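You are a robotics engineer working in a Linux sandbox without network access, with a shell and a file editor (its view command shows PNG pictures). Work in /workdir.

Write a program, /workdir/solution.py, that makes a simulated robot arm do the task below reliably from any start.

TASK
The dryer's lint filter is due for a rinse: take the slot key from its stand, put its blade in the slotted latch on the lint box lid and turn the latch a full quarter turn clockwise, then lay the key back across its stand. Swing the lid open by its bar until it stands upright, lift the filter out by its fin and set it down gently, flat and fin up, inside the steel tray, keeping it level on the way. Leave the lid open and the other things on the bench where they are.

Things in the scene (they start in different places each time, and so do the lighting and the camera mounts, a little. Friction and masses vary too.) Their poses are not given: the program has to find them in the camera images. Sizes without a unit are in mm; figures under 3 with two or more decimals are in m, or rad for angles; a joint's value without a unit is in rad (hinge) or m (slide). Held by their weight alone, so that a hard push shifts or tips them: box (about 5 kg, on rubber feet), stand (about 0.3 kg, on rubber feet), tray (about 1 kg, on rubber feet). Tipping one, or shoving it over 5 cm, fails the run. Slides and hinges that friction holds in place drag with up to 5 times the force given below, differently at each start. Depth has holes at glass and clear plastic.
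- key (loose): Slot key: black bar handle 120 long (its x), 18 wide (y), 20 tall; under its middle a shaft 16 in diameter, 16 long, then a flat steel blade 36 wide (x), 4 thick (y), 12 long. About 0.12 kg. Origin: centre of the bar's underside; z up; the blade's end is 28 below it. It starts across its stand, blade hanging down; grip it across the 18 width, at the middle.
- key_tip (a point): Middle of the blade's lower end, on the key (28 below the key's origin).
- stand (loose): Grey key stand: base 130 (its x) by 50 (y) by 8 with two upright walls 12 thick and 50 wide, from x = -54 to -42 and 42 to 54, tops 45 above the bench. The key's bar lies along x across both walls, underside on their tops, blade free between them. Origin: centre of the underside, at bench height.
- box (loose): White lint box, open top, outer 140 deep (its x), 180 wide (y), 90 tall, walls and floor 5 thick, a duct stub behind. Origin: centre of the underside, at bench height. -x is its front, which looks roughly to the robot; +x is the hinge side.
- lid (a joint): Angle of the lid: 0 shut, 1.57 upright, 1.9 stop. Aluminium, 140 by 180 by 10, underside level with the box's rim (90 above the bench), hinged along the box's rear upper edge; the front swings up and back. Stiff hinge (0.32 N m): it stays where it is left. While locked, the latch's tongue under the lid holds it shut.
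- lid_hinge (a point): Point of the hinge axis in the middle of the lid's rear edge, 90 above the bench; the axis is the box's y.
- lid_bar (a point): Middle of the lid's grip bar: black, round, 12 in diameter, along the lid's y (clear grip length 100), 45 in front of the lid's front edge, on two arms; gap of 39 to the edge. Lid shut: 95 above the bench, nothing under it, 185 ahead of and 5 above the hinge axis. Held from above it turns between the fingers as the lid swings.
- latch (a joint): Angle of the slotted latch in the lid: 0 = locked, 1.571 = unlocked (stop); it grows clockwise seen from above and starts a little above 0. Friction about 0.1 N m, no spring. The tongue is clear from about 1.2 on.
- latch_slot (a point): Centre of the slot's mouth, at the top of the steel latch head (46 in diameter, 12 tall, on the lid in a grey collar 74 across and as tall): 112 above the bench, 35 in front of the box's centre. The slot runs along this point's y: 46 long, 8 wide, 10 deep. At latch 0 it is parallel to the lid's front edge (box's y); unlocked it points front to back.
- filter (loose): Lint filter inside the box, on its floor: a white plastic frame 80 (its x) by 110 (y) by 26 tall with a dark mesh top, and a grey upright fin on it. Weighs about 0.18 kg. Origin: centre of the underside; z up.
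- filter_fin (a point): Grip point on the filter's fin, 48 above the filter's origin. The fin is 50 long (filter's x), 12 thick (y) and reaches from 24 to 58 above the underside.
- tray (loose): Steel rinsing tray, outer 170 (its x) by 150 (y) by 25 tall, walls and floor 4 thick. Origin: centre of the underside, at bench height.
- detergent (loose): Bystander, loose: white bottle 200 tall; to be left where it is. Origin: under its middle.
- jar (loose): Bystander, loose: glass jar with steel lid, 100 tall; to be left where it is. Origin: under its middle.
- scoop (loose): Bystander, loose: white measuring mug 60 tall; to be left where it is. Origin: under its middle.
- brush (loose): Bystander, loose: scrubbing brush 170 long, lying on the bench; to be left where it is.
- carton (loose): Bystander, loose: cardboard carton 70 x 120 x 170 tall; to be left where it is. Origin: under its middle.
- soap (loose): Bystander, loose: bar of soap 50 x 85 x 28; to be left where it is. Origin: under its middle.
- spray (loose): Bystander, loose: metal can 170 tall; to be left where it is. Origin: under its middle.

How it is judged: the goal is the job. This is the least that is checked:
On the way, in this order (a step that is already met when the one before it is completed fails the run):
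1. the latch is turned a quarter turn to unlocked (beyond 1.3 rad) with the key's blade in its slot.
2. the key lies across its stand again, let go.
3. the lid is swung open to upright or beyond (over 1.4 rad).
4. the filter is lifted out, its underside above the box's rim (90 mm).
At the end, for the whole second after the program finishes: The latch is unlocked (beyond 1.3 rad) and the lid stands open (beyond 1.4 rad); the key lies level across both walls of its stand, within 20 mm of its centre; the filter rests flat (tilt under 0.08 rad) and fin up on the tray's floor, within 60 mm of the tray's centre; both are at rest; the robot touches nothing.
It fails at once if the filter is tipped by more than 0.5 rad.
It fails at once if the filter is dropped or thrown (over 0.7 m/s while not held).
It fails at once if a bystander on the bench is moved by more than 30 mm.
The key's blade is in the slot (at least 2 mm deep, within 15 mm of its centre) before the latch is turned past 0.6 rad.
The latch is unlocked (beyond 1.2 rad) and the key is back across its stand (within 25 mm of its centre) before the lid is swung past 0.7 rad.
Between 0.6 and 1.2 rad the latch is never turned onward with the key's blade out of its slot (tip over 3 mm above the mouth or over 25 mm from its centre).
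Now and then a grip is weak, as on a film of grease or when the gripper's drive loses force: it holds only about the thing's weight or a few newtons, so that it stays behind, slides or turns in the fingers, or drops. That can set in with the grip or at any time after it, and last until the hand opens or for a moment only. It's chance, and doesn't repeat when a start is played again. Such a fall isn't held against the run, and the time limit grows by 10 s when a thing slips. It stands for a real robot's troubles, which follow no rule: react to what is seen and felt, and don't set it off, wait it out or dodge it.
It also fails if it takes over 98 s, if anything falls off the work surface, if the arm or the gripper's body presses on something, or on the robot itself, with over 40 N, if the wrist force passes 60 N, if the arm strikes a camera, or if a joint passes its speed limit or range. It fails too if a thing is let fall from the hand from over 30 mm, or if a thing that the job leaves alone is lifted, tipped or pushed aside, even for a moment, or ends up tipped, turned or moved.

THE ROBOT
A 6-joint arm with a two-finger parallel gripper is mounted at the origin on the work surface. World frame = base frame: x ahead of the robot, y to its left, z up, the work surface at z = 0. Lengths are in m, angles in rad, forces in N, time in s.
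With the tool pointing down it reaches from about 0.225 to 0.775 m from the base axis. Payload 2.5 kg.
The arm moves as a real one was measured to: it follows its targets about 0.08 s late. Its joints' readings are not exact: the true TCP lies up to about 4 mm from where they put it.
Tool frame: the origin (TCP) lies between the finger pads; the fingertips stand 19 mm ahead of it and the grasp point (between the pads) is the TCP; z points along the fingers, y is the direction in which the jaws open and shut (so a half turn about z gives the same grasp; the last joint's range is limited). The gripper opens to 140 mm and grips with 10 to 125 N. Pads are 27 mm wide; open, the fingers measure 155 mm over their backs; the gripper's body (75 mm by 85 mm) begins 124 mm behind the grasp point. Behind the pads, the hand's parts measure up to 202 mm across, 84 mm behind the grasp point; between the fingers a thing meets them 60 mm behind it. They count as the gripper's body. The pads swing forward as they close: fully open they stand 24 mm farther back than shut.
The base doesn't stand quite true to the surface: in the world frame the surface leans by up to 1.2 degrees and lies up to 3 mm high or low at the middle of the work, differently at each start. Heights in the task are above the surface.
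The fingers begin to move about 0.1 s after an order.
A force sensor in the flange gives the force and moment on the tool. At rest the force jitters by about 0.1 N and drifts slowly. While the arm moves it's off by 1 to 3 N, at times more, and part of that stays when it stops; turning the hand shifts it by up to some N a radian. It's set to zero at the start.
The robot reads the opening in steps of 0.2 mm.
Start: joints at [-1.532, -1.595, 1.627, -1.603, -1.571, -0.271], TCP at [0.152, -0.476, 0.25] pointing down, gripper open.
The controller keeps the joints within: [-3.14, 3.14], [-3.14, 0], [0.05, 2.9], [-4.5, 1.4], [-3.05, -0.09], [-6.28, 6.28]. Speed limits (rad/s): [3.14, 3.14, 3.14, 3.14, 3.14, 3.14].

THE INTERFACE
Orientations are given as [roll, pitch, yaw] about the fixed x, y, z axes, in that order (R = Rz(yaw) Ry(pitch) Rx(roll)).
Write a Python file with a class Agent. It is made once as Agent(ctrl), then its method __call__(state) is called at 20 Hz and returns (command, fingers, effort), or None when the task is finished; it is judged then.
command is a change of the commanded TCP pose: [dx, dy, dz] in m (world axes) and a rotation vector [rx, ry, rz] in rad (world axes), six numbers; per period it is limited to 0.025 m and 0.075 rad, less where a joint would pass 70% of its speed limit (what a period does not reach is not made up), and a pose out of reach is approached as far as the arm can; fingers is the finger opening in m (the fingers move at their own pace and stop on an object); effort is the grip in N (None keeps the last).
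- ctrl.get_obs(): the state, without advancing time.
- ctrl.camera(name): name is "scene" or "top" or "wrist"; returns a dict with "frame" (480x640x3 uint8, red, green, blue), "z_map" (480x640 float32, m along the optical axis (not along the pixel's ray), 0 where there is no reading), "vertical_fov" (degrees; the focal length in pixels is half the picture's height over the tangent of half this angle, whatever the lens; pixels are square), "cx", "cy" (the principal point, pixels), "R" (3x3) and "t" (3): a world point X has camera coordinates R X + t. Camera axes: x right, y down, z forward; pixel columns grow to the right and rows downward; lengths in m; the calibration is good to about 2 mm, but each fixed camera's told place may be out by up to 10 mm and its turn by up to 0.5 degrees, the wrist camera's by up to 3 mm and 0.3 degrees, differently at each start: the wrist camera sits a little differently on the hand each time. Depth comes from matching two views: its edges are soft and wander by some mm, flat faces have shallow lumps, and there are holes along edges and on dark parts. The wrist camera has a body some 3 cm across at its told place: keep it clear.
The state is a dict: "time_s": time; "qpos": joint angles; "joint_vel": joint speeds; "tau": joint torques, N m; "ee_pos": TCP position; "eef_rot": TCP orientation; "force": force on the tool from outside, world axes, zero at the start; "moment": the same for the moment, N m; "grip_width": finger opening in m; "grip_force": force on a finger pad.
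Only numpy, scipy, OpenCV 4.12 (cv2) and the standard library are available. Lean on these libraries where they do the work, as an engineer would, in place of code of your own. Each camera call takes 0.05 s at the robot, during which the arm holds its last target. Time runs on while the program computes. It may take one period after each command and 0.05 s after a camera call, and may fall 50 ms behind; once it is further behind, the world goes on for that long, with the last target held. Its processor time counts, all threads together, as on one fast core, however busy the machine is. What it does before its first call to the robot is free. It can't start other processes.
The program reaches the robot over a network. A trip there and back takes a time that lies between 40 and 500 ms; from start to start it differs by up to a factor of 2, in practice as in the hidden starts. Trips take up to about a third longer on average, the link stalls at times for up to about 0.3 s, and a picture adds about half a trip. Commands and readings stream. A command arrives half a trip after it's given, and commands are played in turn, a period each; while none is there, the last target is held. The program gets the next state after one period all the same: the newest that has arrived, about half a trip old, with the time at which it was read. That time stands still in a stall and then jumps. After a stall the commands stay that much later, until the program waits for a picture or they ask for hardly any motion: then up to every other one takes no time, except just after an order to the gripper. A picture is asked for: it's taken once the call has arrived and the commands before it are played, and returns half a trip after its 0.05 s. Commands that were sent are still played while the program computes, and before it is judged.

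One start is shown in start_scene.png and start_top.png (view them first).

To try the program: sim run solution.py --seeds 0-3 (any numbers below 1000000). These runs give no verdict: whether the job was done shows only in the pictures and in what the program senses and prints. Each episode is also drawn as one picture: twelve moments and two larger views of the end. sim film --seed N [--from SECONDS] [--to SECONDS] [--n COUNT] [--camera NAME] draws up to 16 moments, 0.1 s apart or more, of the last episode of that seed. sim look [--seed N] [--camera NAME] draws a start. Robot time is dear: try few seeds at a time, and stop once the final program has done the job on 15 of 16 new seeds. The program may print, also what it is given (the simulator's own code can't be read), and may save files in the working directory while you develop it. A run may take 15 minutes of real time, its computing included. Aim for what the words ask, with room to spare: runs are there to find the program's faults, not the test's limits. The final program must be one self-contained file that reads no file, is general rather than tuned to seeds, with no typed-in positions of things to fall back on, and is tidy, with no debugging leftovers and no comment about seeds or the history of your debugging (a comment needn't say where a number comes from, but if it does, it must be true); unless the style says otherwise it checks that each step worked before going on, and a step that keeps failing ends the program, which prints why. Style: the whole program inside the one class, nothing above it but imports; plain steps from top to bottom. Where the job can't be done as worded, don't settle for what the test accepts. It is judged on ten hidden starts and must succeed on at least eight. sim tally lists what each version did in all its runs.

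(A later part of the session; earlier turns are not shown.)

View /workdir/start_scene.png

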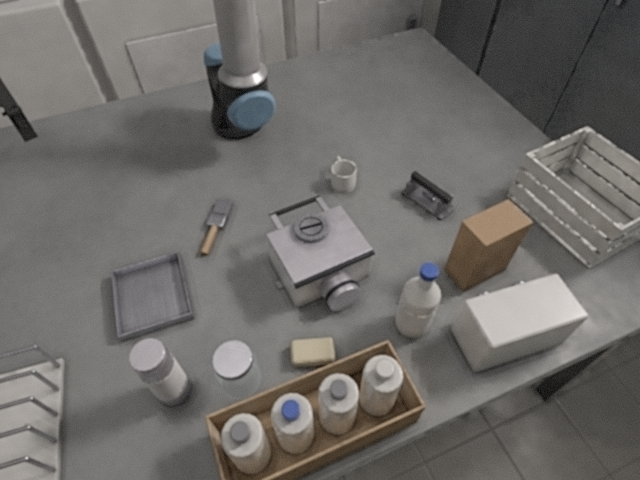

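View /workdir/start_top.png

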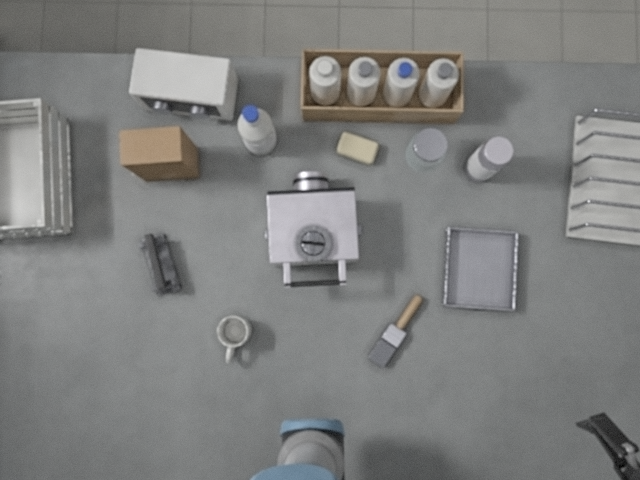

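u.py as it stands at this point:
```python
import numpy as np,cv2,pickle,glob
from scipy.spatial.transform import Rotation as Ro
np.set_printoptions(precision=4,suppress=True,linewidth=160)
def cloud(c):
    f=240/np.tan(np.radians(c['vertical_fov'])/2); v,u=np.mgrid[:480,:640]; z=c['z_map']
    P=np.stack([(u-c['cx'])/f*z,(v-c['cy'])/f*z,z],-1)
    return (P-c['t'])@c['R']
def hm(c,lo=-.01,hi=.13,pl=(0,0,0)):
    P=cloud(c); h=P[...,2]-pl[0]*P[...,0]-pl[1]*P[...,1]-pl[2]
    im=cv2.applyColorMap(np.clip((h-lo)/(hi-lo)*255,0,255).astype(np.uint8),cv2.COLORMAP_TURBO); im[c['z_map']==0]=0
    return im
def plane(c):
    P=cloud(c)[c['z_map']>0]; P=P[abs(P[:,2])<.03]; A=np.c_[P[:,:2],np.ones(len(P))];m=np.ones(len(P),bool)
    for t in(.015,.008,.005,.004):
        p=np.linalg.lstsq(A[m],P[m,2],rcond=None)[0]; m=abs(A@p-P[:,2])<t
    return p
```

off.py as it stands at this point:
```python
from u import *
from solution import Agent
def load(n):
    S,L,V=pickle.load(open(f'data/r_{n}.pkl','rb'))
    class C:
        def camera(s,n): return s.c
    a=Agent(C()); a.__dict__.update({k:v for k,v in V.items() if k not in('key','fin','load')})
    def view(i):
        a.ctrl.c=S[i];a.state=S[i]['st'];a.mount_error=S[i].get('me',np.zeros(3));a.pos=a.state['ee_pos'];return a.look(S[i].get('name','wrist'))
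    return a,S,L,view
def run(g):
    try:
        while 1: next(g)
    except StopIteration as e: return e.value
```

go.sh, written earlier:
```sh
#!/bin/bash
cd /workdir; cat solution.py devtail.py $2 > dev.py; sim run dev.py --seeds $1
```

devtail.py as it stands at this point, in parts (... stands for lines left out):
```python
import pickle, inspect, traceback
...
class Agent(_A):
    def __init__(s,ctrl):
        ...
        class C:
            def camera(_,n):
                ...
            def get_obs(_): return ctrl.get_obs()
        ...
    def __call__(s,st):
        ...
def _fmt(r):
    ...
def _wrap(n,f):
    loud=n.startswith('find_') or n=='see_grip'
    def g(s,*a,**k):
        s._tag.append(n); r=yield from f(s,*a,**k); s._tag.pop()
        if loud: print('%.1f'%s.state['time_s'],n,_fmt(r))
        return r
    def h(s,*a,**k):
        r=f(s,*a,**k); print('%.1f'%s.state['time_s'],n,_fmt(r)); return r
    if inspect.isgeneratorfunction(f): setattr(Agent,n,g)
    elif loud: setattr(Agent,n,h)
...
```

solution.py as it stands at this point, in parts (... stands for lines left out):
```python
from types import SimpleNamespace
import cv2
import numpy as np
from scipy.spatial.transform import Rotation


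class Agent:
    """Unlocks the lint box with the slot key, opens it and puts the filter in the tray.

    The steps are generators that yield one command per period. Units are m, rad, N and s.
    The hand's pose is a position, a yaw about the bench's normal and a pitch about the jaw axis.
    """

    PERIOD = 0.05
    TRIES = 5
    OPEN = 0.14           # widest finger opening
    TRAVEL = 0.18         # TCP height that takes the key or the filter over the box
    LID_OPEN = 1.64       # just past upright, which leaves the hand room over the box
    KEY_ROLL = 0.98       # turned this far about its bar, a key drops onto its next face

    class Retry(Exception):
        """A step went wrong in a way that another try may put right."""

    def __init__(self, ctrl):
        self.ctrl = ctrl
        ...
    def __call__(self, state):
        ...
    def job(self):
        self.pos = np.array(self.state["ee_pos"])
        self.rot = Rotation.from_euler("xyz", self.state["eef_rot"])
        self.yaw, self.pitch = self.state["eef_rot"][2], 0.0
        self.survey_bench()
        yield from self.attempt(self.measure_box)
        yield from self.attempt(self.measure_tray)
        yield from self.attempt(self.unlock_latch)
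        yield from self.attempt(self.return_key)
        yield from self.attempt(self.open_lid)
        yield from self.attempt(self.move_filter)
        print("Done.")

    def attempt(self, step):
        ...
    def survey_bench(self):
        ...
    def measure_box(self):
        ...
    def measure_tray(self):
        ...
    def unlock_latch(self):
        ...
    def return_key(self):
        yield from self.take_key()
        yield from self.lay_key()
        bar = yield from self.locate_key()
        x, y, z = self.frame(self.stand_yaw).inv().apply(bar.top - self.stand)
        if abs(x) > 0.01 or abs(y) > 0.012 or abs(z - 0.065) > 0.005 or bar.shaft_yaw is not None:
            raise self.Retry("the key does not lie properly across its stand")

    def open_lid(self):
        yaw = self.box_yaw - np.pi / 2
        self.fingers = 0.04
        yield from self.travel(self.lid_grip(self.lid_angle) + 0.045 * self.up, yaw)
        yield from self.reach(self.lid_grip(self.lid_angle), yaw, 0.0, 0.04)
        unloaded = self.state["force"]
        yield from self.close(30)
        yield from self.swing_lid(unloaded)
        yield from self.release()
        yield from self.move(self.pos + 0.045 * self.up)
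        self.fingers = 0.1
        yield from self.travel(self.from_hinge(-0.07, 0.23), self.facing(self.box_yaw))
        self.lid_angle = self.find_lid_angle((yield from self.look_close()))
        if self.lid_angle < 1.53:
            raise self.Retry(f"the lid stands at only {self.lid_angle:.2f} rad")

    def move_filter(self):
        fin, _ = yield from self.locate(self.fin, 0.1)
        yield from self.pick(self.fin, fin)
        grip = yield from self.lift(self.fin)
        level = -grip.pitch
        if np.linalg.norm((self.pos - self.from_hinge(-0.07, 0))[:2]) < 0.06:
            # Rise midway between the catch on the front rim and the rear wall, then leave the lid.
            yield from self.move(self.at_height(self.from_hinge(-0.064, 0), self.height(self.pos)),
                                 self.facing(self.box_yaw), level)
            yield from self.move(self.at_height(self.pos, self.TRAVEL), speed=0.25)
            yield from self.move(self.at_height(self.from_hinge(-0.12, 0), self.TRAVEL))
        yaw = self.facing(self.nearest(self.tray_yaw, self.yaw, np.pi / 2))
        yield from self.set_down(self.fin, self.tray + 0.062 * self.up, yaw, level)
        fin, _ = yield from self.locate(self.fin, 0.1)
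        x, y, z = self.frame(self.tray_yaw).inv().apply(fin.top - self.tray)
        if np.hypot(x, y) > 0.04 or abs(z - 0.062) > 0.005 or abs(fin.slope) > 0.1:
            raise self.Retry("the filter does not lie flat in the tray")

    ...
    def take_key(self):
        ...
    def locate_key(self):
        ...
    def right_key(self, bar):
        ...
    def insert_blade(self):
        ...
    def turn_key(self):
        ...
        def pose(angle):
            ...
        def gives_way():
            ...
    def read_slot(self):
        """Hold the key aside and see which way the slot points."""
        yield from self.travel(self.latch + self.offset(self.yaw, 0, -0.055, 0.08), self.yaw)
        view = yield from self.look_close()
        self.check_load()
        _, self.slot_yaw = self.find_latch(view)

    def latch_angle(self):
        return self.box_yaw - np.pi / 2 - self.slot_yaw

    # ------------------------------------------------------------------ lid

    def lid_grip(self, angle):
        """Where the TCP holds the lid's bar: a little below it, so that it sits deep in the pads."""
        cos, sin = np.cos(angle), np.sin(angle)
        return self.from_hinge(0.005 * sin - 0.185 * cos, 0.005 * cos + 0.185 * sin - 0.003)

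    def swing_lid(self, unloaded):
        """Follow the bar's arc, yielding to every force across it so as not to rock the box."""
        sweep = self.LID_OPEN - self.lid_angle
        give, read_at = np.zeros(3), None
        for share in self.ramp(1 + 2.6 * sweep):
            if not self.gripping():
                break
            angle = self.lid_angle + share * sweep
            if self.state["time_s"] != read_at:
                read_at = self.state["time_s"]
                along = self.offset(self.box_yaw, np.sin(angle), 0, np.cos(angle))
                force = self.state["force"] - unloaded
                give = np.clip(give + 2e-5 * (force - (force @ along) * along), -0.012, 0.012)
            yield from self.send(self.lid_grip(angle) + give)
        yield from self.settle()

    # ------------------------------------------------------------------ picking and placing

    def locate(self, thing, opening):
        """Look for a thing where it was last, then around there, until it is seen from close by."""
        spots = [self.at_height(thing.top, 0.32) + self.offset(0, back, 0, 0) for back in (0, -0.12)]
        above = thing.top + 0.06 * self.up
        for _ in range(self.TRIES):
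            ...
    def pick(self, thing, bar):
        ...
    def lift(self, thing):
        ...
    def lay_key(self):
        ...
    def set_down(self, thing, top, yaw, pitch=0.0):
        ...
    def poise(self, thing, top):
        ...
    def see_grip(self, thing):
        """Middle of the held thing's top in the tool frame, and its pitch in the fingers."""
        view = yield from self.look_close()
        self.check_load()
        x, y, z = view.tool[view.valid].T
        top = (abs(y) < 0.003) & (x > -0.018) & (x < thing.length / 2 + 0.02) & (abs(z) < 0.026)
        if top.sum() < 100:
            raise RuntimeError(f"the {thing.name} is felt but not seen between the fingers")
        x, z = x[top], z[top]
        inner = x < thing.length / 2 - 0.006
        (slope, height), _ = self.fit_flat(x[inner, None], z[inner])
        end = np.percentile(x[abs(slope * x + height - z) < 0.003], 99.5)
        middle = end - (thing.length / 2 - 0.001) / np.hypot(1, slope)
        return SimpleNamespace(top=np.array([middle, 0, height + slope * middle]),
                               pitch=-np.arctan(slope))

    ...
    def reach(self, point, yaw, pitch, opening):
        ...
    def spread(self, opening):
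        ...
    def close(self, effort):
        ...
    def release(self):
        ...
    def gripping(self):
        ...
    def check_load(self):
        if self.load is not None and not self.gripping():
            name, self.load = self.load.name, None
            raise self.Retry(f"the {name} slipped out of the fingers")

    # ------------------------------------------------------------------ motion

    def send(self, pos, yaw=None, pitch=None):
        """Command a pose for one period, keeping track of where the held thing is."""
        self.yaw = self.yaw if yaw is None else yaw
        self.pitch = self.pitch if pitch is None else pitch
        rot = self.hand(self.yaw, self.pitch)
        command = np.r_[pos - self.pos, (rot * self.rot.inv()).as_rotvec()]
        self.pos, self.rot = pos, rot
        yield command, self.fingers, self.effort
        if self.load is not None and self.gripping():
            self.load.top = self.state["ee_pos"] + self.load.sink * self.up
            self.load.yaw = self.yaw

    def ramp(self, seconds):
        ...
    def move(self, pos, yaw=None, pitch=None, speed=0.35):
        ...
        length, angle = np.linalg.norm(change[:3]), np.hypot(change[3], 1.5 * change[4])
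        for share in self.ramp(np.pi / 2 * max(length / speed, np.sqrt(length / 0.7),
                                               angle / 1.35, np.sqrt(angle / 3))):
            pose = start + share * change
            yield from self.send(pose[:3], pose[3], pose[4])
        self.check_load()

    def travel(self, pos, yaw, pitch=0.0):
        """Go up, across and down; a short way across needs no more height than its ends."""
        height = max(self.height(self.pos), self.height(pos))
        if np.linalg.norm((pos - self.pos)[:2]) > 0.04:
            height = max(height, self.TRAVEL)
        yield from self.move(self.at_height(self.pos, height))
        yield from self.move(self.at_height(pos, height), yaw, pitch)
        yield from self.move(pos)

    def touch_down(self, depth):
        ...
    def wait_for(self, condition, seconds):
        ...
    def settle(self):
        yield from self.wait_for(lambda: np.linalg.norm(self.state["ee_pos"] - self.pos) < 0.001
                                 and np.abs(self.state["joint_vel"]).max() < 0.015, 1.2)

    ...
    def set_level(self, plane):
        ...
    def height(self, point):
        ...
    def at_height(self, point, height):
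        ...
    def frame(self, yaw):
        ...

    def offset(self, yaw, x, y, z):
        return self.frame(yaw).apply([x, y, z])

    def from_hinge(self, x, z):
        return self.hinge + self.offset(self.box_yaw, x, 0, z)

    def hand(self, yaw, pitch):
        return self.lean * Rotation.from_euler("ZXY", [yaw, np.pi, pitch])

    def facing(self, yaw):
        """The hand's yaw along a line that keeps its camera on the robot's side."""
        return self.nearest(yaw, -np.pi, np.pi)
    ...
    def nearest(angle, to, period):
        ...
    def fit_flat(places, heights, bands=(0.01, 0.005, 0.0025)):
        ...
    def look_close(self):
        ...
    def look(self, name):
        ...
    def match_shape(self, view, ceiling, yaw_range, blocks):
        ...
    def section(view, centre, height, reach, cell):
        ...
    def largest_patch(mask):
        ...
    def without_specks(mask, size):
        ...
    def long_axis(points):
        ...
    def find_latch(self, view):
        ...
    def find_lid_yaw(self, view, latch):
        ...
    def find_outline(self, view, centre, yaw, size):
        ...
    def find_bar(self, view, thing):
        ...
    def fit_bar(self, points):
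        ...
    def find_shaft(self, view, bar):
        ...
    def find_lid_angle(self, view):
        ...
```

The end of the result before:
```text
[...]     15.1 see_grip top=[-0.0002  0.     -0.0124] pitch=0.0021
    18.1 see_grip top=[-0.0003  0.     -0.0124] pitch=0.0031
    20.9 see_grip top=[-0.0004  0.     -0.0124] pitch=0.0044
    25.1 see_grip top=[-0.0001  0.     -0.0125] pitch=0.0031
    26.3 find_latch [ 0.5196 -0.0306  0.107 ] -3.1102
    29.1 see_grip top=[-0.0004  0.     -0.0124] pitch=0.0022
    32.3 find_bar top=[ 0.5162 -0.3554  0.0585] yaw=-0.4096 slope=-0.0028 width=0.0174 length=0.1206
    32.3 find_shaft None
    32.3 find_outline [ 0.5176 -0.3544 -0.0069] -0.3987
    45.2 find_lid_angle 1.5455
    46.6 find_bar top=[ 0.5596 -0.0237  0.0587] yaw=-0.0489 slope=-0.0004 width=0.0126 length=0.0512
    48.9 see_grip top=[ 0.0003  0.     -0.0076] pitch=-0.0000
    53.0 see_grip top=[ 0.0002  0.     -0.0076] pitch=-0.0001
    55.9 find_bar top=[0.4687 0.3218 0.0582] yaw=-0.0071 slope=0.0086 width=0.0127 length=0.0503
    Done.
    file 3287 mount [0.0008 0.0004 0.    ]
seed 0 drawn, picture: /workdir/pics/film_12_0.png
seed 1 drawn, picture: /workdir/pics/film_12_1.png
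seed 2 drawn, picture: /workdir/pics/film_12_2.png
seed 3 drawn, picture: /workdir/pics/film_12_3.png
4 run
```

```bash
cd /workdir; python3 pl.py 20295 16 58; cat > lid.py <<'E'
from u import *
import sys
for n in sys.argv[1:]:
    S,L,V=pickle.load(open(f'data/r_{n}.pkl','rb'));print(n)
    F=(V['lean']*Ro.from_rotvec([0,0,V['box_yaw']])).inv()
    i0=[i for i,l in enumerate(L) if l[3].startswith('open_lid/close')][0];f0=L[i0][0]['force'];m0=L[i0][0]['moment']
    for s,p,f,t in L[i0:i0+150:6]:
        q=F.apply(s['ee_pos']-V['hinge'])+[0,0,.003];a=np.arctan2(q[2],-q[0]);f=F.apply(s['force']-f0)
        print('%.1f a %.2f r %.1f y %.1f  Ft %.1f Fr %.1f Fy %.1f'%(s['time_s'],a,np.hypot(q[0],q[2])*1e3,q[1]*1e3,f[0]*np.sin(a)+f[2]*np.cos(a),-f[0]*np.cos(a)+f[2]*np.sin(a),f[1]),F.apply(s['moment']-m0).round(2),s['grip_width'],round(s['grip_force'],1),t[9:20])
E
python3 lid.py 20295 19078 7014
```

View /workdir/p.png

```text
20295
37.1 a 0.03 r 185.1 y 0.0  Ft 0.0 Fr 0.0 Fy 0.0 [0. 0. 0.] 0.04002 0.0 close
37.4 a 0.03 r 185.1 y -0.0  Ft 0.2 Fr -0.5 Fy -0.4 [-0.   -0.51  0.07] 0.0115 5.2 close
37.6 a 0.03 r 185.0 y 0.0  Ft 1.4 Fr 0.1 Fy -0.2 [-0.    0.1   0.15] 0.01035 30.4 swing_lid
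38.0 a 0.03 r 185.1 y 0.0  Ft -7.3 Fr -4.1 Fy -0.4 [-0.05 -1.24  0.14] 0.01035 29.6 swing_lid
38.3 a 0.06 r 185.1 y -0.0  Ft -8.2 Fr -3.5 Fy -0.8 [-0.11 -0.8   0.15] 0.01035 29.5 swing_lid
38.6 a 0.11 r 185.0 y -0.1  Ft -9.9 Fr -0.5 Fy -0.3 [-0.1   0.47  0.14] 0.01035 29.4 swing_lid
38.9 a 0.18 r 185.0 y -0.1  Ft -9.6 Fr 2.4 Fy -1.0 [-0.02  1.67  0.15] 0.01035 29.3 swing_lid
39.2 a 0.28 r 185.1 y -0.2  Ft -9.8 Fr 4.7 Fy -0.8 [-0.01  2.42  0.17] 0.01035 29.2 swing_lid
39.5 a 0.40 r 185.2 y -0.2  Ft -9.5 Fr 3.5 Fy -0.1 [0.04 2.44 0.16] 0.01035 29.1 swing_lid
39.8 a 0.53 r 185.3 y -0.3  Ft -9.8 Fr 3.0 Fy 0.1 [0.15 2.46 0.16] 0.01035 29.2 swing_lid
40.1 a 0.67 r 185.4 y -0.3  Ft -8.7 Fr 1.0 Fy -0.8 [0.28 2.36 0.16] 0.01035 29.2 swing_lid
40.4 a 0.78 r 185.4 y -0.3  Ft -8.8 Fr -0.1 Fy 0.9 [0.36 2.3  0.15] 0.01012 29.2 swing_lid
40.7 a 0.96 r 185.2 y -0.2  Ft -7.9 Fr 0.8 Fy 1.0 [0.53 2.52 0.16] 0.01012 29.1 swing_lid
41.0 a 1.10 r 185.1 y -0.1  Ft -8.9 Fr 1.0 Fy 0.3 [0.59 2.77 0.17] 0.01012 29.2 swing_lid
41.3 a 1.23 r 186.0 y 0.1  Ft -9.8 Fr 20.0 Fy 0.9 [0.57 5.46 0.19] 0.01012 30.8 swing_lid
41.6 a 1.36 r 187.4 y 0.2  Ft -10.0 Fr 22.8 Fy 1.0 [0.62 5.08 0.2 ] 0.01012 31.3 swing_lid
41.9 a 1.46 r 189.4 y 0.4  Ft -9.1 Fr 11.5 Fy 2.2 [0.65 3.48 0.16] 0.01012 30.0 swing_lid
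42.2 a 1.54 r 191.1 y 0.5  Ft -8.7 Fr 10.7 Fy 0.9 [0.67 3.15 0.17] 0.01012 29.9 swing_lid
42.5 a 1.61 r 192.3 y 0.7  Ft -8.2 Fr 8.8 Fy 0.9 [0.59 2.88 0.15] 0.01012 29.4 swing_lid
42.8 a 1.64 r 193.1 y 0.7  Ft -8.1 Fr 5.6 Fy 0.7 [0.51 2.68 0.17] 0.01012 29.1 swing_lid/s
43.1 a 1.66 r 193.5 y 0.8  Ft -7.6 Fr 1.2 Fy 0.3 [0.38 2.63 0.16] 0.01012 29.1 release/spr
43.4 a 1.66 r 193.5 y 0.7  Ft -4.2 Fr -2.4 Fy -0.1 [0.11 1.68 0.05] 0.03243 3.2 release/spr
43.7 a 1.65 r 199.0 y 0.6  Ft -2.1 Fr -4.3 Fy -0.4 [0.   0.88 0.03] 0.03818 1.4 move
44.0 a 1.65 r 232.2 y 0.5  Ft 0.1 Fr -0.3 Fy -0.7 [ 0.01 -0.01 -0.01] 0.03818 0.0 travel/move
44.3 a 1.64 r 238.5 y 0.5  Ft 0.1 Fr -0.5 Fy -0.2 [-0.   -0.03 -0.  ] 0.06256 0.0 travel/move
19078
37.2 a 0.03 r 185.2 y 0.1  Ft 0.0 Fr 0.0 Fy 0.0 [0. 0. 0.] 0.04002 0.0 close
37.5 a 0.03 r 185.1 y 0.0  Ft 5.9 Fr 3.6 Fy 1.0 [ 0.22  2.1  -0.01] 0.0115 5.8 close
37.8 a 0.03 r 185.3 y -0.0  Ft -0.2 Fr 1.0 Fy -0.3 [-0.05  0.35 -0.03] 0.01035 29.8 swing_lid
38.1 a 0.04 r 185.4 y 0.1  Ft -5.9 Fr -2.0 Fy -0.7 [-0.25 -0.48 -0.04] 0.01035 29.4 swing_lid
38.4 a 0.09 r 185.4 y 0.0  Ft -7.3 Fr -1.4 Fy -1.1 [-0.21  0.25 -0.02] 0.01035 29.3 swing_lid
38.7 a 0.15 r 185.4 y -0.1  Ft -6.5 Fr 1.2 Fy -0.3 [-0.16  0.92 -0.03] 0.01035 29.2 swing_lid
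39.0 a 0.24 r 185.4 y -0.2  Ft -6.5 Fr 2.2 Fy 0.4 [-0.19  1.38 -0.02] 0.01035 29.2 swing_lid
39.3 a 0.35 r 185.7 y -0.3  Ft -7.3 Fr 3.8 Fy 0.2 [-0.32  2.21 -0.01] 0.01035 29.1 swing_lid
39.6 a 0.47 r 186.1 y -0.4  Ft -6.7 Fr 5.7 Fy -1.9 [-0.41  2.97 -0.  ] 0.01035 29.2 swing_lid
39.9 a 0.57 r 186.5 y -0.5  Ft -7.6 Fr 8.4 Fy -1.1 [-0.34  3.52 -0.  ] 0.01035 29.2 swing_lid
40.2 a 0.70 r 187.0 y -0.7  Ft -6.2 Fr 7.8 Fy 0.2 [-0.36  3.51 -0.02] 0.01035 29.2 swing_lid
40.5 a 0.84 r 187.6 y -0.8  Ft -7.0 Fr 6.9 Fy -1.0 [-0.36  3.57 -0.  ] 0.01012 29.2 swing_lid
40.8 a 0.99 r 188.3 y -1.0  Ft -5.6 Fr 7.8 Fy -0.6 [-0.33  3.37 -0.01] 0.01012 29.2 swing_lid
41.1 a 1.13 r 189.1 y -1.2  Ft -5.5 Fr 9.0 Fy -1.3 [-0.3   3.41 -0.01] 0.01012 29.2 swing_lid
41.4 a 1.26 r 190.1 y -1.3  Ft -7.1 Fr 14.5 Fy -0.5 [-0.18  3.73 -0.02] 0.01012 29.4 swing_lid
41.7 a 1.37 r 191.4 y -1.4  Ft -5.9 Fr 11.3 Fy -0.1 [-0.17  2.8  -0.02] 0.01012 30.0 swing_lid
42.0 a 1.47 r 192.4 y -1.5  Ft -5.6 Fr 7.5 Fy -0.0 [-0.21  2.48 -0.02] 0.01012 29.8 swing_lid
42.3 a 1.55 r 193.1 y -1.5  Ft -4.6 Fr 6.0 Fy -0.7 [-0.18  2.08 -0.02] 0.01012 29.3 swing_lid
42.6 a 1.60 r 193.6 y -1.6  Ft -5.2 Fr 4.5 Fy -0.2 [-0.09  1.99 -0.03] 0.01012 29.1 swing_lid
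42.9 a 1.63 r 193.9 y -1.6  Ft -5.3 Fr 2.4 Fy -0.5 [-0.09  1.84 -0.02] 0.01012 29.2 swing_lid/s
43.2 a 1.64 r 194.0 y -1.6  Ft -5.9 Fr 1.4 Fy 0.2 [-0.05  1.96 -0.03] 0.01012 29.1 release/spr
43.5 a 1.64 r 194.1 y -1.5  Ft -0.5 Fr -0.3 Fy 0.0 [-0.01  0.01 -0.  ] 0.03818 0.0 move
43.8 a 1.63 r 226.9 y -1.6  Ft 0.9 Fr 0.6 Fy 0.3 [-0.    0.    0.01] 0.03818 0.0 travel/move
44.1 a 1.63 r 238.9 y -1.6  Ft 0.2 Fr 0.5 Fy -0.3 [-0.02 -0.02 -0.01] 0.0667 0.0 travel/move
44.4 a 1.59 r 238.5 y -1.4  Ft -0.8 Fr 0.3 Fy -0.4 [-0.02 -0.01 -0.01] 0.10005 0.0 travel/move
7014
36.0 a 0.03 r 185.2 y 0.0  Ft 0.0 Fr 0.0 Fy 0.0 [0. 0. 0.] 0.04002 0.0 close
36.3 a 0.03 r 185.1 y -0.0  Ft 3.4 Fr 1.6 Fy 0.2 [-0.    0.54 -0.  ] 0.01035 30.5 close/settl
36.6 a 0.03 r 185.2 y 0.0  Ft -7.1 Fr -3.3 Fy 0.4 [-0.05 -1.05 -0.01] 0.01035 29.5 swing_lid
36.9 a 0.05 r 185.1 y 0.0  Ft -8.6 Fr -3.1 Fy 0.3 [-0.17 -0.53  0.  ] 0.01035 29.5 swing_lid
37.2 a 0.10 r 185.1 y -0.1  Ft -9.9 Fr -1.5 Fy -1.7 [-0.35  0.07 -0.01] 0.01035 29.4 swing_lid
37.5 a 0.17 r 185.0 y -0.2  Ft -10.3 Fr 0.2 Fy -1.3 [-0.33  0.99  0.01] 0.01035 29.2 swing_lid
37.8 a 0.26 r 185.1 y -0.3  Ft -9.7 Fr 2.5 Fy -0.5 [-0.36  1.69  0.02] 0.01035 29.1 swing_lid
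38.1 a 0.37 r 185.3 y -0.4  Ft -9.8 Fr 3.5 Fy -1.8 [-0.46  2.37  0.02] 0.01035 29.2 swing_lid
38.4 a 0.50 r 185.5 y -0.6  Ft -9.3 Fr 2.9 Fy -1.6 [-0.44  2.51  0.02] 0.01012 29.1 swing_lid
38.7 a 0.63 r 185.5 y -0.7  Ft -9.4 Fr 0.8 Fy -1.1 [-0.48  2.32  0.01] 0.01012 29.1 swing_lid
39.0 a 0.77 r 185.5 y -0.9  Ft -9.1 Fr 1.0 Fy -1.3 [-0.52  2.57  0.02] 0.01012 29.1 swing_lid
39.3 a 0.92 r 185.4 y -1.0  Ft -9.4 Fr 0.4 Fy -1.6 [-0.59  2.67  0.01] 0.01012 29.1 swing_lid
39.6 a 1.07 r 185.2 y -1.2  Ft -7.7 Fr 1.7 Fy -0.1 [-0.44  2.93  0.02] 0.01012 29.3 swing_lid
39.9 a 1.20 r 185.2 y -1.2  Ft -8.4 Fr 5.4 Fy -1.1 [-0.39  3.63  0.03] 0.01012 29.6 swing_lid
40.2 a 1.33 r 187.2 y -1.3  Ft -9.9 Fr 18.4 Fy -0.9 [-0.33  4.86  0.02] 0.01012 30.4 swing_lid
40.5 a 1.44 r 189.3 y -1.4  Ft -9.4 Fr 15.7 Fy -1.0 [-0.24  4.14  0.02] 0.01012 29.9 swing_lid
40.8 a 1.53 r 190.9 y -1.4  Ft -9.3 Fr 14.1 Fy 0.1 [-0.16  3.5   0.02] 0.01012 30.2 swing_lid
41.1 a 1.59 r 192.2 y -1.4  Ft -9.0 Fr 13.5 Fy 0.2 [-0.13  3.15  0.02] 0.01012 29.9 swing_lid
41.4 a 1.64 r 193.2 y -1.4  Ft -7.5 Fr 6.9 Fy 0.1 [-0.08  2.78  0.01] 0.01012 29.2 swing_lid
41.7 a 1.65 r 193.6 y -1.4  Ft -8.0 Fr 3.4 Fy 0.1 [-0.11  2.81  0.01] 0.01012 29.1 swing_lid/s
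42.0 a 1.66 r 193.6 y -1.4  Ft -4.6 Fr -0.7 Fy 0.5 [-0.05  1.85  0.01] 0.03036 3.3 release/spr
42.3 a 1.65 r 202.9 y -1.4  Ft -1.8 Fr -4.9 Fy -0.6 [-0.02  0.83  0.01] 0.03818 1.3 move
42.6 a 1.64 r 238.4 y -1.5  Ft 0.2 Fr -0.3 Fy 0.2 [-0.    0.02 -0.  ] 0.03818 0.0 travel/move
42.9 a 1.62 r 238.0 y -1.4  Ft 0.9 Fr -1.2 Fy -0.4 [-0.03 -0.04  0.  ] 0.09982 0.0 travel/move
43.2 a 1.56 r 237.7 y -1.1  Ft 2.5 Fr -0.0 Fy -1.3 [-0.05 -0.07  0.03] 0.10005 0.0 travel/move
```

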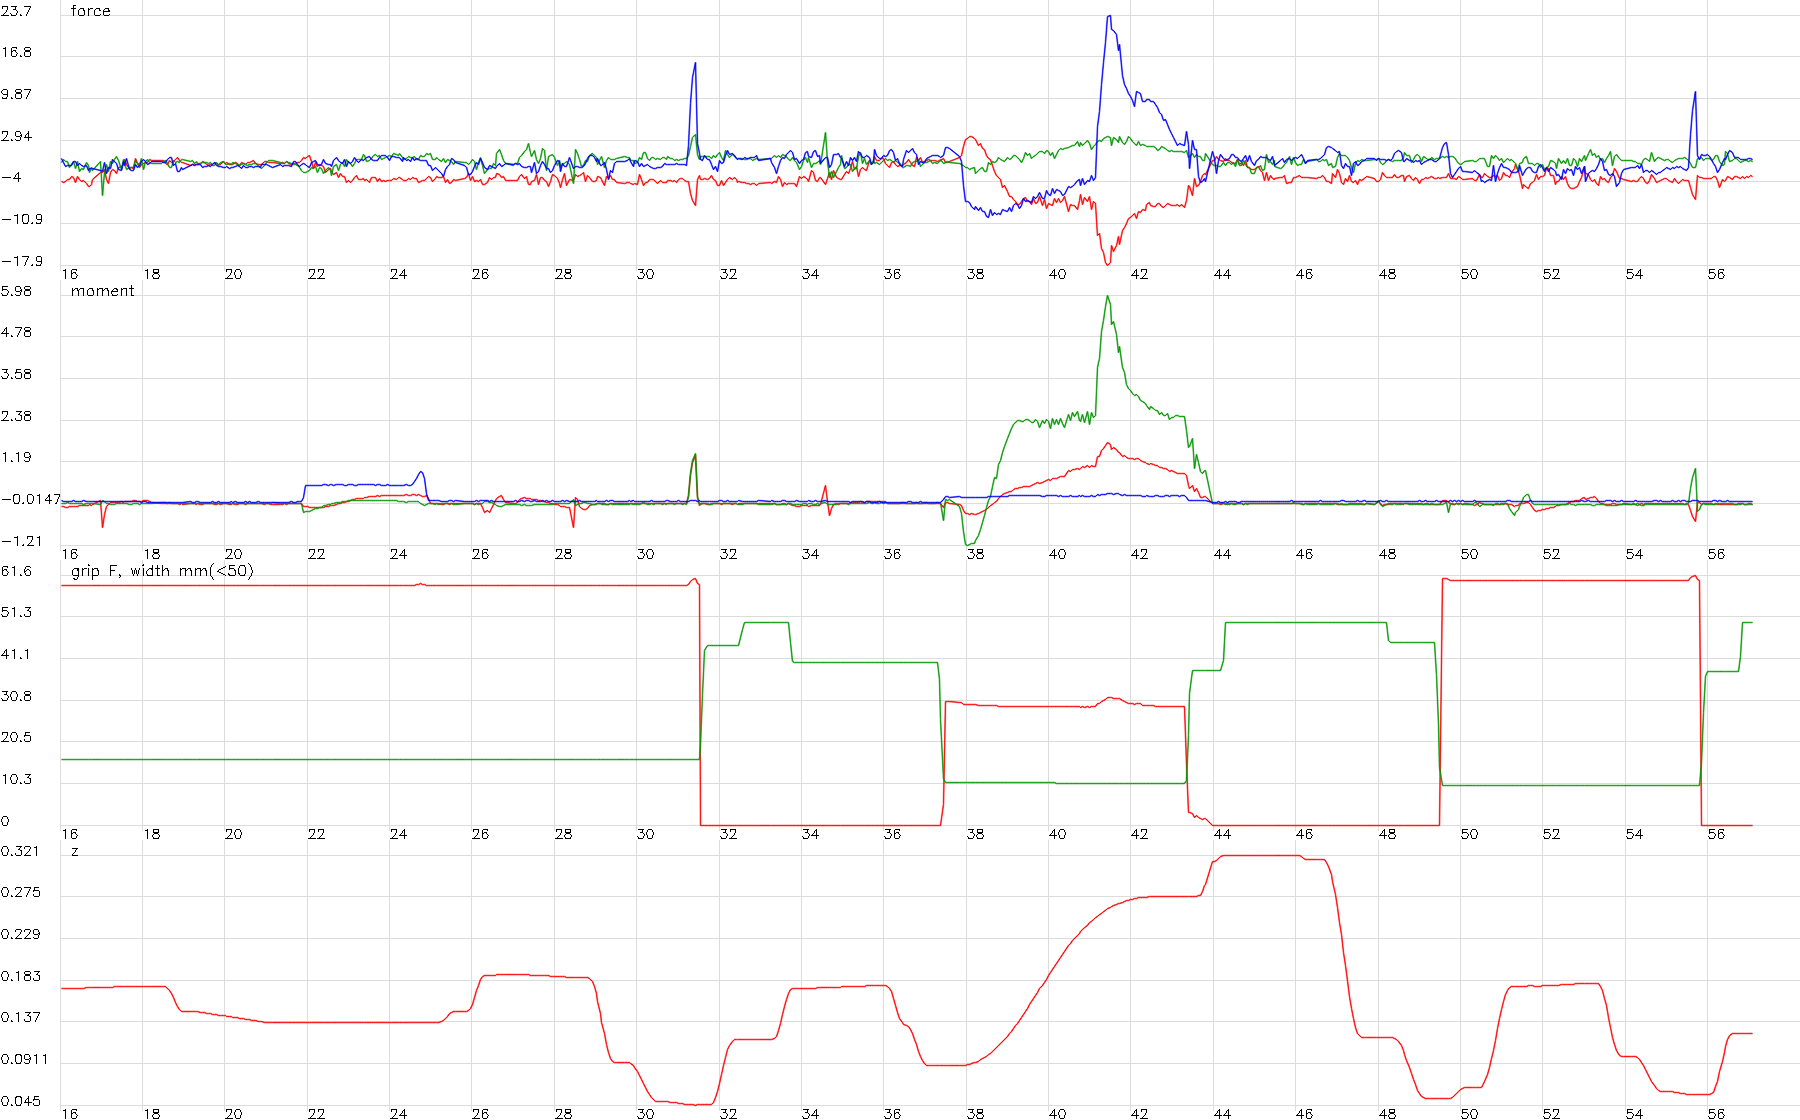

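```bash
cd /workdir; python3 - <<'E'
s=open('solution.py').read()
a=s.index('        """Where the TCP holds the lid\'s bar');b=s.index("    def swing_lid")
s=s[:a]+'''        """Where the TCP holds the lid's bar, which starts deep in the pads and rolls down them."""
        cos, sin = np.cos(angle), np.sin(angle)
        sink = 0.008 - 0.006 * (angle - self.lid_angle)
        return self.from_hinge(0.005 * sin - 0.185 * cos, 0.005 * cos + 0.185 * sin - sink)

'''+s[b:]
open('solution.py','w').write(s)
d=open('devtail.py').read().replace("    if inspect.isgeneratorfunction(f)","    g.__name__=n\n    if inspect.isgeneratorfunction(f)")
open('devtail.py','w').write(d)
E
cat > f_pic.py <<'E'
_rel=Agent.release
def release(s):
    lid=s._tag[0]=='open_lid'
    if lid: s.ctrl.camera('wrist')
    yield from _rel(s)
    if lid: s.ctrl.camera('wrist')
Agent.release=release
E
grep -n "def lid_grip" -A6 solution.py; ./go.sh 2 f_pic.py | grep -v "find_[bso]\|see_grip"; python3 lid.py 20295; python3 -c "
from off import *
a,S,L,view=load(20295)
im=np.full((1000,1200,3),255,'u1')
for i,col in zip([i for i,c in enumerate(S) if c['tag'].startswith('open_lid')],((0,0,255),(0,160,0),(255,0,0))):
    v=view(i);P=a.frame(a.box_yaw).inv().apply(v.world[v.valid]-a.hinge)*1e3;P=P[(abs(P[:,1])<80)&(abs(P[:,0]+50)<190)&(P[:,2]<225)&(P[:,2]>-99)]
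    im[(700-P[:,2]*3).astype(int),(750+P[:,0]*3).astype(int)]=col
cv2.imwrite('m.png',im)"
```

View /workdir/m.png

```text
264:    def lid_grip(self, angle):
265-        """Where the TCP holds the lid's bar, which starts deep in the pads and rolls down them."""
266-        cos, sin = np.cos(angle), np.sin(angle)
267-        sink = 0.008 - 0.006 * (angle - self.lid_angle)
268-        return self.from_hinge(0.005 * sin - 0.185 * cos, 0.005 * cos + 0.185 * sin - sink)
269-
270-    def swing_lid(self, unloaded):
seed 2: ran (58.88 s, 0.63 s of it while the program computed)
  peaks (forces smoothed over 0.04 s; joint_speed as a share of its limit): {'wrist_N': 15.2, 'joint_speed': 0.42}
  printed:
    4.2 find_latch [ 0.5308 -0.0147  0.1086] -1.8803
    4.2 find_lid_yaw -0.1908
    6.5 find_latch [ 0.5333 -0.0174  0.1086] -1.8837
    6.5 find_lid_yaw -0.1900
    26.8 find_latch [ 0.5307 -0.0174  0.1088] -3.3351
    46.5 find_lid_angle 1.5533
    Done.
    file 20295 mount [ 0.0026 -0.0004  0.    ]
seed 2 drawn, picture: /workdir/pics/film_13_2.png
1 run
20295
37.1 a -0.00 r 185.1 y 0.0  Ft 0.0 Fr -0.0 Fy 0.0 [0. 0. 0.] 0.04002 0.0 close
37.4 a -0.00 r 185.0 y -0.0  Ft 0.3 Fr -0.6 Fy -0.4 [-0.   -0.58  0.07] 0.0115 5.7 close
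37.6 a 0.00 r 184.9 y 0.0  Ft 1.3 Fr -0.0 Fy -0.2 [-0.    0.05  0.15] 0.01058 30.1 swing_lid
38.0 a 0.00 r 185.0 y 0.0  Ft -7.2 Fr -4.0 Fy -0.5 [-0.05 -1.25  0.14] 0.01058 29.4 swing_lid
38.3 a 0.03 r 184.9 y -0.0  Ft -8.0 Fr -3.3 Fy -1.0 [-0.11 -0.82  0.15] 0.01058 29.3 swing_lid
38.6 a 0.09 r 184.6 y -0.1  Ft -9.7 Fr -0.5 Fy -0.5 [-0.09  0.36  0.15] 0.01058 29.2 swing_lid
38.9 a 0.16 r 184.2 y -0.1  Ft -9.3 Fr 1.0 Fy -1.0 [0.03 1.   0.15] 0.01058 29.2 swing_lid
39.2 a 0.27 r 183.9 y -0.2  Ft -9.5 Fr 2.9 Fy -0.8 [0.07 1.75 0.17] 0.01035 29.1 swing_lid
39.5 a 0.39 r 183.8 y -0.3  Ft -9.2 Fr 2.2 Fy -0.1 [0.11 1.94 0.16] 0.01035 29.1 swing_lid
39.8 a 0.52 r 183.8 y -0.3  Ft -9.4 Fr 2.1 Fy 0.1 [0.23 2.1  0.16] 0.01035 29.1 swing_lid
40.1 a 0.66 r 184.1 y -0.3  Ft -8.4 Fr 1.3 Fy -0.7 [0.34 2.35 0.16] 0.01035 29.2 swing_lid
40.4 a 0.78 r 184.4 y -0.3  Ft -8.8 Fr -0.2 Fy 0.8 [0.38 2.25 0.15] 0.01035 29.1 swing_lid
40.7 a 0.96 r 185.1 y -0.2  Ft -8.1 Fr 1.3 Fy 0.8 [0.53 2.53 0.16] 0.01035 29.2 swing_lid
41.0 a 1.10 r 185.7 y -0.1  Ft -8.3 Fr -1.4 Fy 0.2 [0.61 2.24 0.17] 0.01035 29.1 swing_lid
41.3 a 1.24 r 186.3 y 0.1  Ft -7.6 Fr -2.1 Fy 1.0 [0.61 2.29 0.16] 0.01035 29.1 swing_lid
41.6 a 1.36 r 186.9 y 0.2  Ft -7.5 Fr -0.6 Fy 1.4 [0.77 2.49 0.16] 0.01035 29.2 swing_lid
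41.9 a 1.46 r 187.3 y 0.4  Ft -8.0 Fr -1.0 Fy 2.5 [0.78 2.54 0.15] 0.01035 29.1 swing_lid
42.2 a 1.55 r 187.7 y 0.5  Ft -7.0 Fr 3.0 Fy 1.0 [0.76 2.57 0.16] 0.01035 29.4 swing_lid
42.5 a 1.61 r 188.8 y 0.7  Ft -7.9 Fr 8.0 Fy 1.0 [0.66 2.73 0.15] 0.01035 29.8 swing_lid
42.8 a 1.65 r 189.5 y 0.8  Ft -8.1 Fr 5.8 Fy 0.7 [0.57 2.58 0.18] 0.01035 29.5 swing_lid/s
43.1 a 1.67 r 189.9 y 0.9  Ft -7.5 Fr 0.3 Fy 0.2 [0.43 2.54 0.16] 0.01035 29.1 release/spr
43.6 a 1.67 r 189.8 y 0.7  Ft -6.3 Fr 0.2 Fy -0.4 [0.19 1.88 0.05] 0.037950000000000005 2.9 move
44.1 a 1.67 r 191.5 y 0.7  Ft -3.0 Fr -5.5 Fy -0.8 [0.01 1.01 0.05] 0.03841 1.7 move
44.4 a 1.65 r 229.4 y 0.6  Ft -0.4 Fr 1.5 Fy -0.4 [ 0.02  0.   -0.  ] 0.03841 0.0 travel/move
44.7 a 1.64 r 234.8 y 0.5  Ft -0.2 Fr -0.5 Fy -0.0 [ 0.   -0.02  0.  ] 0.08372 0.0 travel/move
```

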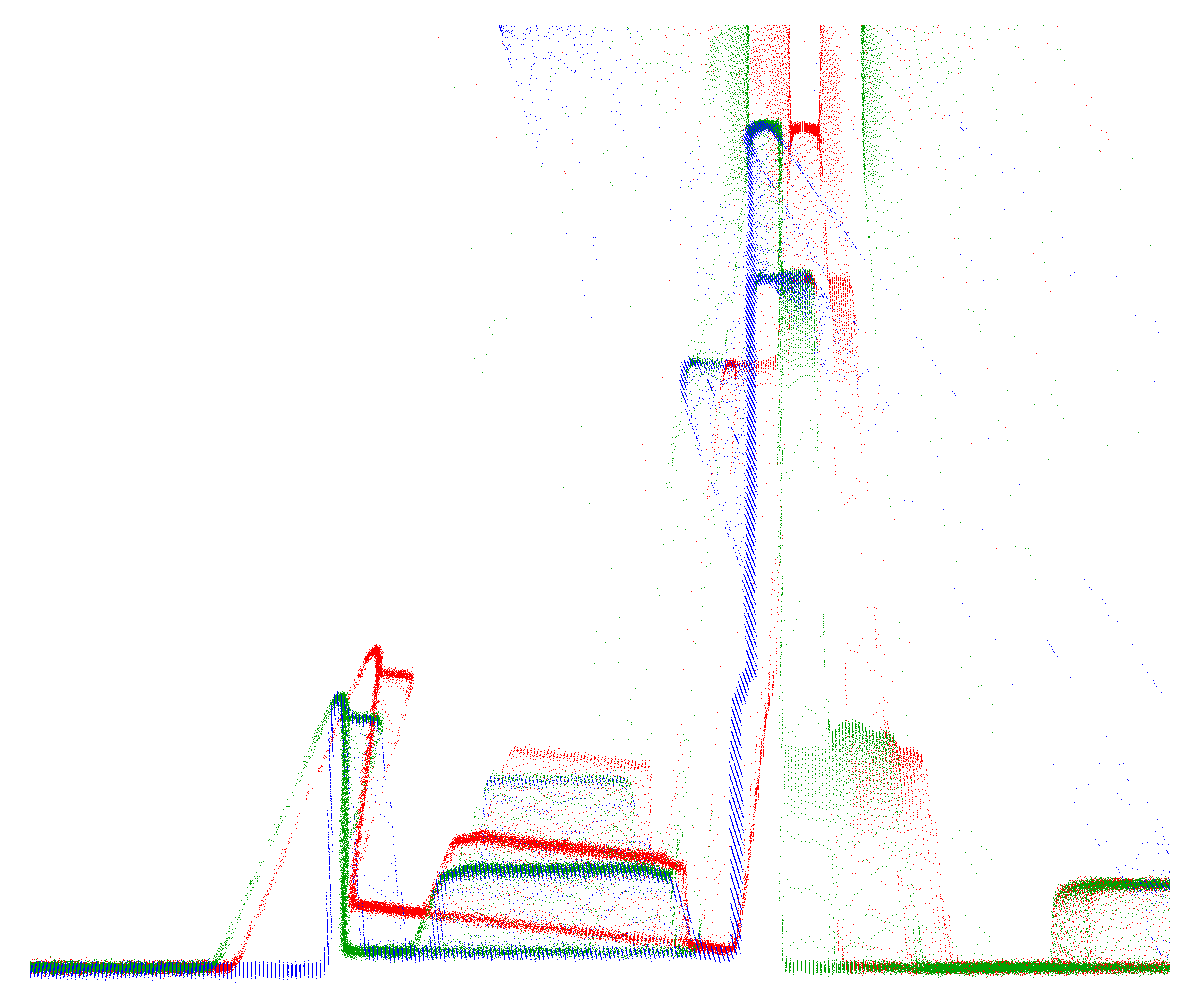

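```bash
cd /workdir; python3 - <<'E'
s=open('solution.py').read()
def cut(a,b,new):
    global s
    i=s.index(a);j=s.index(b,i);s=s[:i]+new+s[j:]
def rep(a,b):
    global s
    assert s.count(a)==1,a
    s=s.replace(a,b)
cut("    def open_lid","    def move_filter",'''    def open_lid(self):
        """A push high up on a stiff lid would tip the box. So the bar is first drawn outward as it
        turns between the fingers, then gripped hard and twisted the rest of the way."""
        yaw, angle = self.box_yaw - np.pi / 2, self.lid_angle
        self.fingers = 0.04
        before, roll = self.lid_pose(angle, -0.04)
        yield from self.travel(before, yaw, roll=roll)
        yield from self.move(self.lid_pose(angle, self.BAR_SINK)[0], speed=0.15)
        yield from self.settle()
        swing = SimpleNamespace(angle=angle, sink=self.BAR_SINK, give=np.zeros(3),
                                unloaded=self.state["force"])
        for goal, effort in ((self.LID_TWIST, 35), (self.LID_OPEN, 120)):
            if swing.angle < goal and self.gripping():
                yield from self.close(effort)
                yield from self.swing_lid(swing, goal)
        yield from self.release()
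        yield from self.move(self.pos - self.rot.apply([0, 0, 0.045]))
        self.fingers = 0.1
        yield from self.travel(self.from_hinge(-0.07, 0.23), self.facing(self.box_yaw))
        self.lid_angle = self.find_lid_angle((yield from self.look_close()))
        if self.lid_angle < 1.53:
            raise self.Retry(f"the lid stands at only {self.lid_angle:.2f} rad")

''')
cut("    def lid_grip","    # ------------------------------------------------------------------ picking",'''    def lid_pose(self, angle, sink):
        """TCP position, this far beyond the lid's bar, and roll of the hand at a lid angle."""
        roll = 0.62 * min((angle / self.LID_TWIST) ** 2,
                          (self.LID_OPEN - angle) / (self.LID_OPEN - self.LID_TWIST))
        cos, sin = np.cos(angle), np.sin(angle)
        return self.from_hinge(0.005 * sin - 0.185 * cos + sink * np.sin(roll),
                               0.005 * cos + 0.185 * sin - sink * np.cos(roll)), roll

    def swing_lid(self, swing, goal):
        """Follow the bar's arc, giving way across it so as to keep a steady outward pull."""
        start, read_at = swing.angle, None
        for share in self.ramp(1 + 2.4 * (goal - start)):
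            if not self.gripping():
                break
            angle = start + share * (goal - start)
            if self.state["time_s"] != read_at:
                read_at = self.state["time_s"]
                outward = self.offset(self.box_yaw, -np.cos(angle), 0, np.sin(angle))
                along = self.offset(self.box_yaw, np.sin(angle), 0, np.cos(angle))
                pull = np.interp(angle, (0, 0.7, 1.5, self.LID_OPEN), (0, 14, 14, 0))
                excess = self.state["force"] - swing.unloaded + pull * outward
                swing.give = np.clip(swing.give + 2e-5 * (excess - (excess @ along) * along),
                                     -0.01, 0.01)
            pos, roll = self.lid_pose(angle, swing.sink)
            swing.sink -= 0.006 * abs(angle - swing.angle + roll - self.roll)  # it rolls down a pad
            swing.angle = angle
            yield from self.send(pos + swing.give, roll=roll)
        yield from self.settle()

''')
rep("    LID_OPEN = 1.64       # just past upright, which leaves the hand room over the box\n","""    LID_OPEN = 1.62       # just past upright, which leaves the hand room over the box
    LID_TWIST = 1.1       # from this lid angle on the hand turns with the lid
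    BAR_SINK = 0.008      # the TCP grips this far beyond the lid's bar
""")
rep("a position, a yaw about the bench's normal and a pitch about the jaw axis.","a position, a yaw about the bench's normal, and a roll and a pitch away from\n    pointing straight down.")
rep('self.yaw, self.pitch = self.state["eef_rot"][2], 0.0','self.yaw, self.pitch, self.roll = self.state["eef_rot"][2], 0.0, 0.0')
rep("def send(self, pos, yaw=None, pitch=None):","def send(self, pos, yaw=None, pitch=None, roll=None):")
rep("        rot = self.hand(self.yaw, self.pitch)\n","        self.roll = self.roll if roll is None else roll\n        rot = self.hand(self.yaw, self.pitch, self.roll)\n")
cut("    def move(","        self.check_load()\n\n    def travel",'''    def move(self, pos, yaw=None, pitch=None, roll=None, speed=0.35):
        start = np.r_[self.pos, self.yaw, self.pitch, self.roll]
        change = np.array([0 if new is None else new - old
                           for old, new in zip(start, (*pos, yaw, pitch, roll))])
        length, angle = np.linalg.norm(change[:3]), np.linalg.norm(change[3:] * (1, 1.5, 1.5))
        for share in self.ramp(np.pi / 2 * max(length / speed, np.sqrt(length / 0.7),
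                                               angle / 1.35, np.sqrt(angle / 3))):
            pose = start + share * change
            yield from self.send(pose[:3], *pose[3:])
''')
rep("def travel(self, pos, yaw, pitch=0.0):","def travel(self, pos, yaw, pitch=0.0, roll=0.0):")
rep("self.at_height(pos, height), yaw, pitch)","self.at_height(pos, height), yaw, pitch, roll)")
rep("def hand(self, yaw, pitch):","def hand(self, yaw, pitch, roll=0.0):")
rep("[yaw, np.pi, pitch]","[yaw, np.pi + roll, pitch]")
rep("self.pos) < 0.001\n","self.pos) < 0.0025\n")
open('solution.py','w').write(s)
E
cat > f_pic.py <<'E'
_sw=Agent.swing_lid
def swing_lid(s,sw,goal):
    yield from _sw(s,sw,goal)
    v=s.look('wrist');x,y,z=s.frame(s.box_yaw).inv().apply(v.world[v.valid]-s.hinge).T
    m=(x>-.15)&(x<-.1)&(abs(y)<.08)&(z<.04)&(z>-.02)
    print('RIM',goal,m.sum() and round(np.percentile(z[m],92)*1e3,1),'give',sw.give*1e3)
Agent.swing_lid=swing_lid
E
sed -i 's/i0+150:6/i0+170:6/' lid.py; ./go.sh 2 f_pic.py | grep -v "find_[bso]\|see_grip"; python3 lid.py 20295
```

```text
seed 2: ran (61.58 s, 0.57 s of it while the program computed)
  peaks (forces smoothed over 0.04 s; joint_speed as a share of its limit): {'wrist_N': 20.29, 'joint_speed': 0.42}
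  printed:
    4.2 find_latch [ 0.5308 -0.0148  0.1086] -1.8804
    4.2 find_lid_yaw -0.1974
    6.4 find_latch [ 0.5334 -0.0174  0.1085] -1.8834
    6.4 find_lid_yaw -0.1826
    26.6 find_latch [ 0.5308 -0.0176  0.1088] -3.3343
    RIM 1.1 0.4 give [-0.719  -0.0559  1.013 ]
    RIM 1.62 0.9 give [-0.8804  0.7013  0.1049]
    49.1 find_lid_angle 1.5963
    Done.
    file 20295 mount [ 0.0025 -0.0005  0.    ]
seed 2 drawn, picture: /workdir/pics/film_14_2.png
1 run
20295
36.8 a -0.00 r 185.1 y 0.0  Ft 0.0 Fr -0.0 Fy 0.0 [0. 0. 0.] 0.04002 0.0 close
37.1 a -0.00 r 185.0 y 0.0  Ft 0.5 Fr 0.2 Fy -0.1 [0.   0.01 0.  ] 0.01564 0.0 close
37.4 a 0.00 r 185.0 y 0.0  Ft -2.3 Fr -0.8 Fy -0.1 [-0.03 -0.35  0.16] 0.01035 34.0 swing_lid
37.6 a 0.01 r 185.1 y 0.0  Ft -7.0 Fr -4.1 Fy -0.9 [-0.09 -1.2   0.16] 0.01035 33.9 swing_lid
38.0 a 0.04 r 184.9 y -0.1  Ft -8.8 Fr -2.7 Fy -1.2 [-0.21 -0.63  0.16] 0.01035 33.9 swing_lid
38.3 a 0.12 r 184.6 y -0.1  Ft -9.1 Fr -2.1 Fy -0.8 [-0.27 -0.14  0.16] 0.01035 33.9 swing_lid
38.6 a 0.22 r 184.1 y -0.2  Ft -9.7 Fr -3.1 Fy 0.2 [-0.11  0.18  0.15] 0.01035 33.9 swing_lid
38.9 a 0.35 r 183.8 y -0.3  Ft -9.4 Fr -6.6 Fy -1.2 [-0.03 -0.42  0.16] 0.01012 34.0 swing_lid
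39.2 a 0.50 r 183.9 y -0.3  Ft -9.1 Fr -14.7 Fy -0.4 [-0.01 -1.77  0.15] 0.01012 33.8 swing_lid
39.5 a 0.64 r 184.3 y -0.3  Ft -9.2 Fr -17.8 Fy 1.1 [ 0.06 -1.13  0.16] 0.01012 33.8 swing_lid
39.8 a 0.78 r 184.9 y -0.3  Ft -8.6 Fr -9.6 Fy 0.9 [0.12 1.73 0.17] 0.01012 33.9 swing_lid
40.1 a 0.91 r 186.0 y -0.3  Ft -8.1 Fr -3.6 Fy -0.5 [0.17 3.21 0.21] 0.01012 34.0 swing_lid
40.4 a 0.99 r 187.3 y -0.2  Ft -8.3 Fr -13.1 Fy 1.1 [0.19 3.22 0.24] 0.00989 33.9 swing_lid
40.7 a 1.07 r 188.6 y -0.1  Ft -7.5 Fr -16.4 Fy 1.0 [0.25 4.01 0.31] 0.00989 33.9 swing_lid
41.0 a 1.11 r 189.1 y -0.1  Ft -8.8 Fr -13.3 Fy 0.4 [0.16 4.6  0.26] 0.00989 34.1 swing_lid/s
41.3 a 1.12 r 189.2 y -0.0  Ft -8.5 Fr -12.2 Fy 0.1 [0.08 4.57 0.21] 0.00989 34.1 swing_lid/s
41.6 a 1.12 r 189.2 y -0.0  Ft -8.5 Fr -12.2 Fy -0.1 [0.08 4.57 0.2 ] 0.00989 34.1 swing_lid/s
41.9 a 1.12 r 189.2 y -0.0  Ft -8.4 Fr -12.1 Fy 0.2 [0.08 4.56 0.2 ] 0.00989 34.1 swing_lid/s
42.4 a 1.12 r 189.4 y -0.0  Ft -8.3 Fr -9.2 Fy -0.1 [0.05 4.56 0.25] 0.00621 113.5 close/settl
42.7 a 1.12 r 189.4 y -0.0  Ft -8.2 Fr -9.1 Fy 0.2 [0.03 4.55 0.26] 0.00621 113.5 close/settl
43.0 a 1.12 r 189.4 y -0.0  Ft -8.4 Fr -9.5 Fy -0.0 [0.04 4.56 0.25] 0.00621 113.5 close/settl
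43.3 a 1.12 r 189.4 y -0.0  Ft -8.1 Fr -9.0 Fy -0.1 [0.04 4.55 0.25] 0.00621 113.5 close/settl
43.6 a 1.12 r 189.4 y -0.0  Ft -8.2 Fr -9.0 Fy 0.1 [0.04 4.56 0.25] 0.00621 113.5 swing_lid
43.8 a 1.12 r 189.5 y -0.0  Ft -8.6 Fr -11.2 Fy 0.4 [0.03 4.74 0.25] 0.00621 113.4 swing_lid
44.2 a 1.15 r 189.6 y 0.0  Ft -9.1 Fr -14.2 Fy -0.2 [0.06 4.53 0.28] 0.00621 113.3 swing_lid
44.5 a 1.22 r 189.8 y 0.1  Ft -8.2 Fr -12.5 Fy 0.3 [0.19 3.86 0.35] 0.00621 113.5 swing_lid
44.8 a 1.32 r 190.2 y 0.2  Ft -6.8 Fr -12.2 Fy 1.4 [0.29 2.97 0.38] 0.00621 113.6 swing_lid
45.1 a 1.43 r 190.6 y 0.3  Ft -5.6 Fr -12.2 Fy 2.3 [0.32 1.97 0.36] 0.00621 113.8 swing_lid
45.4 a 1.53 r 191.0 y 0.5  Ft -4.2 Fr -11.8 Fy 2.1 [0.37 1.07 0.35] 0.00621 114.9 swing_lid
```

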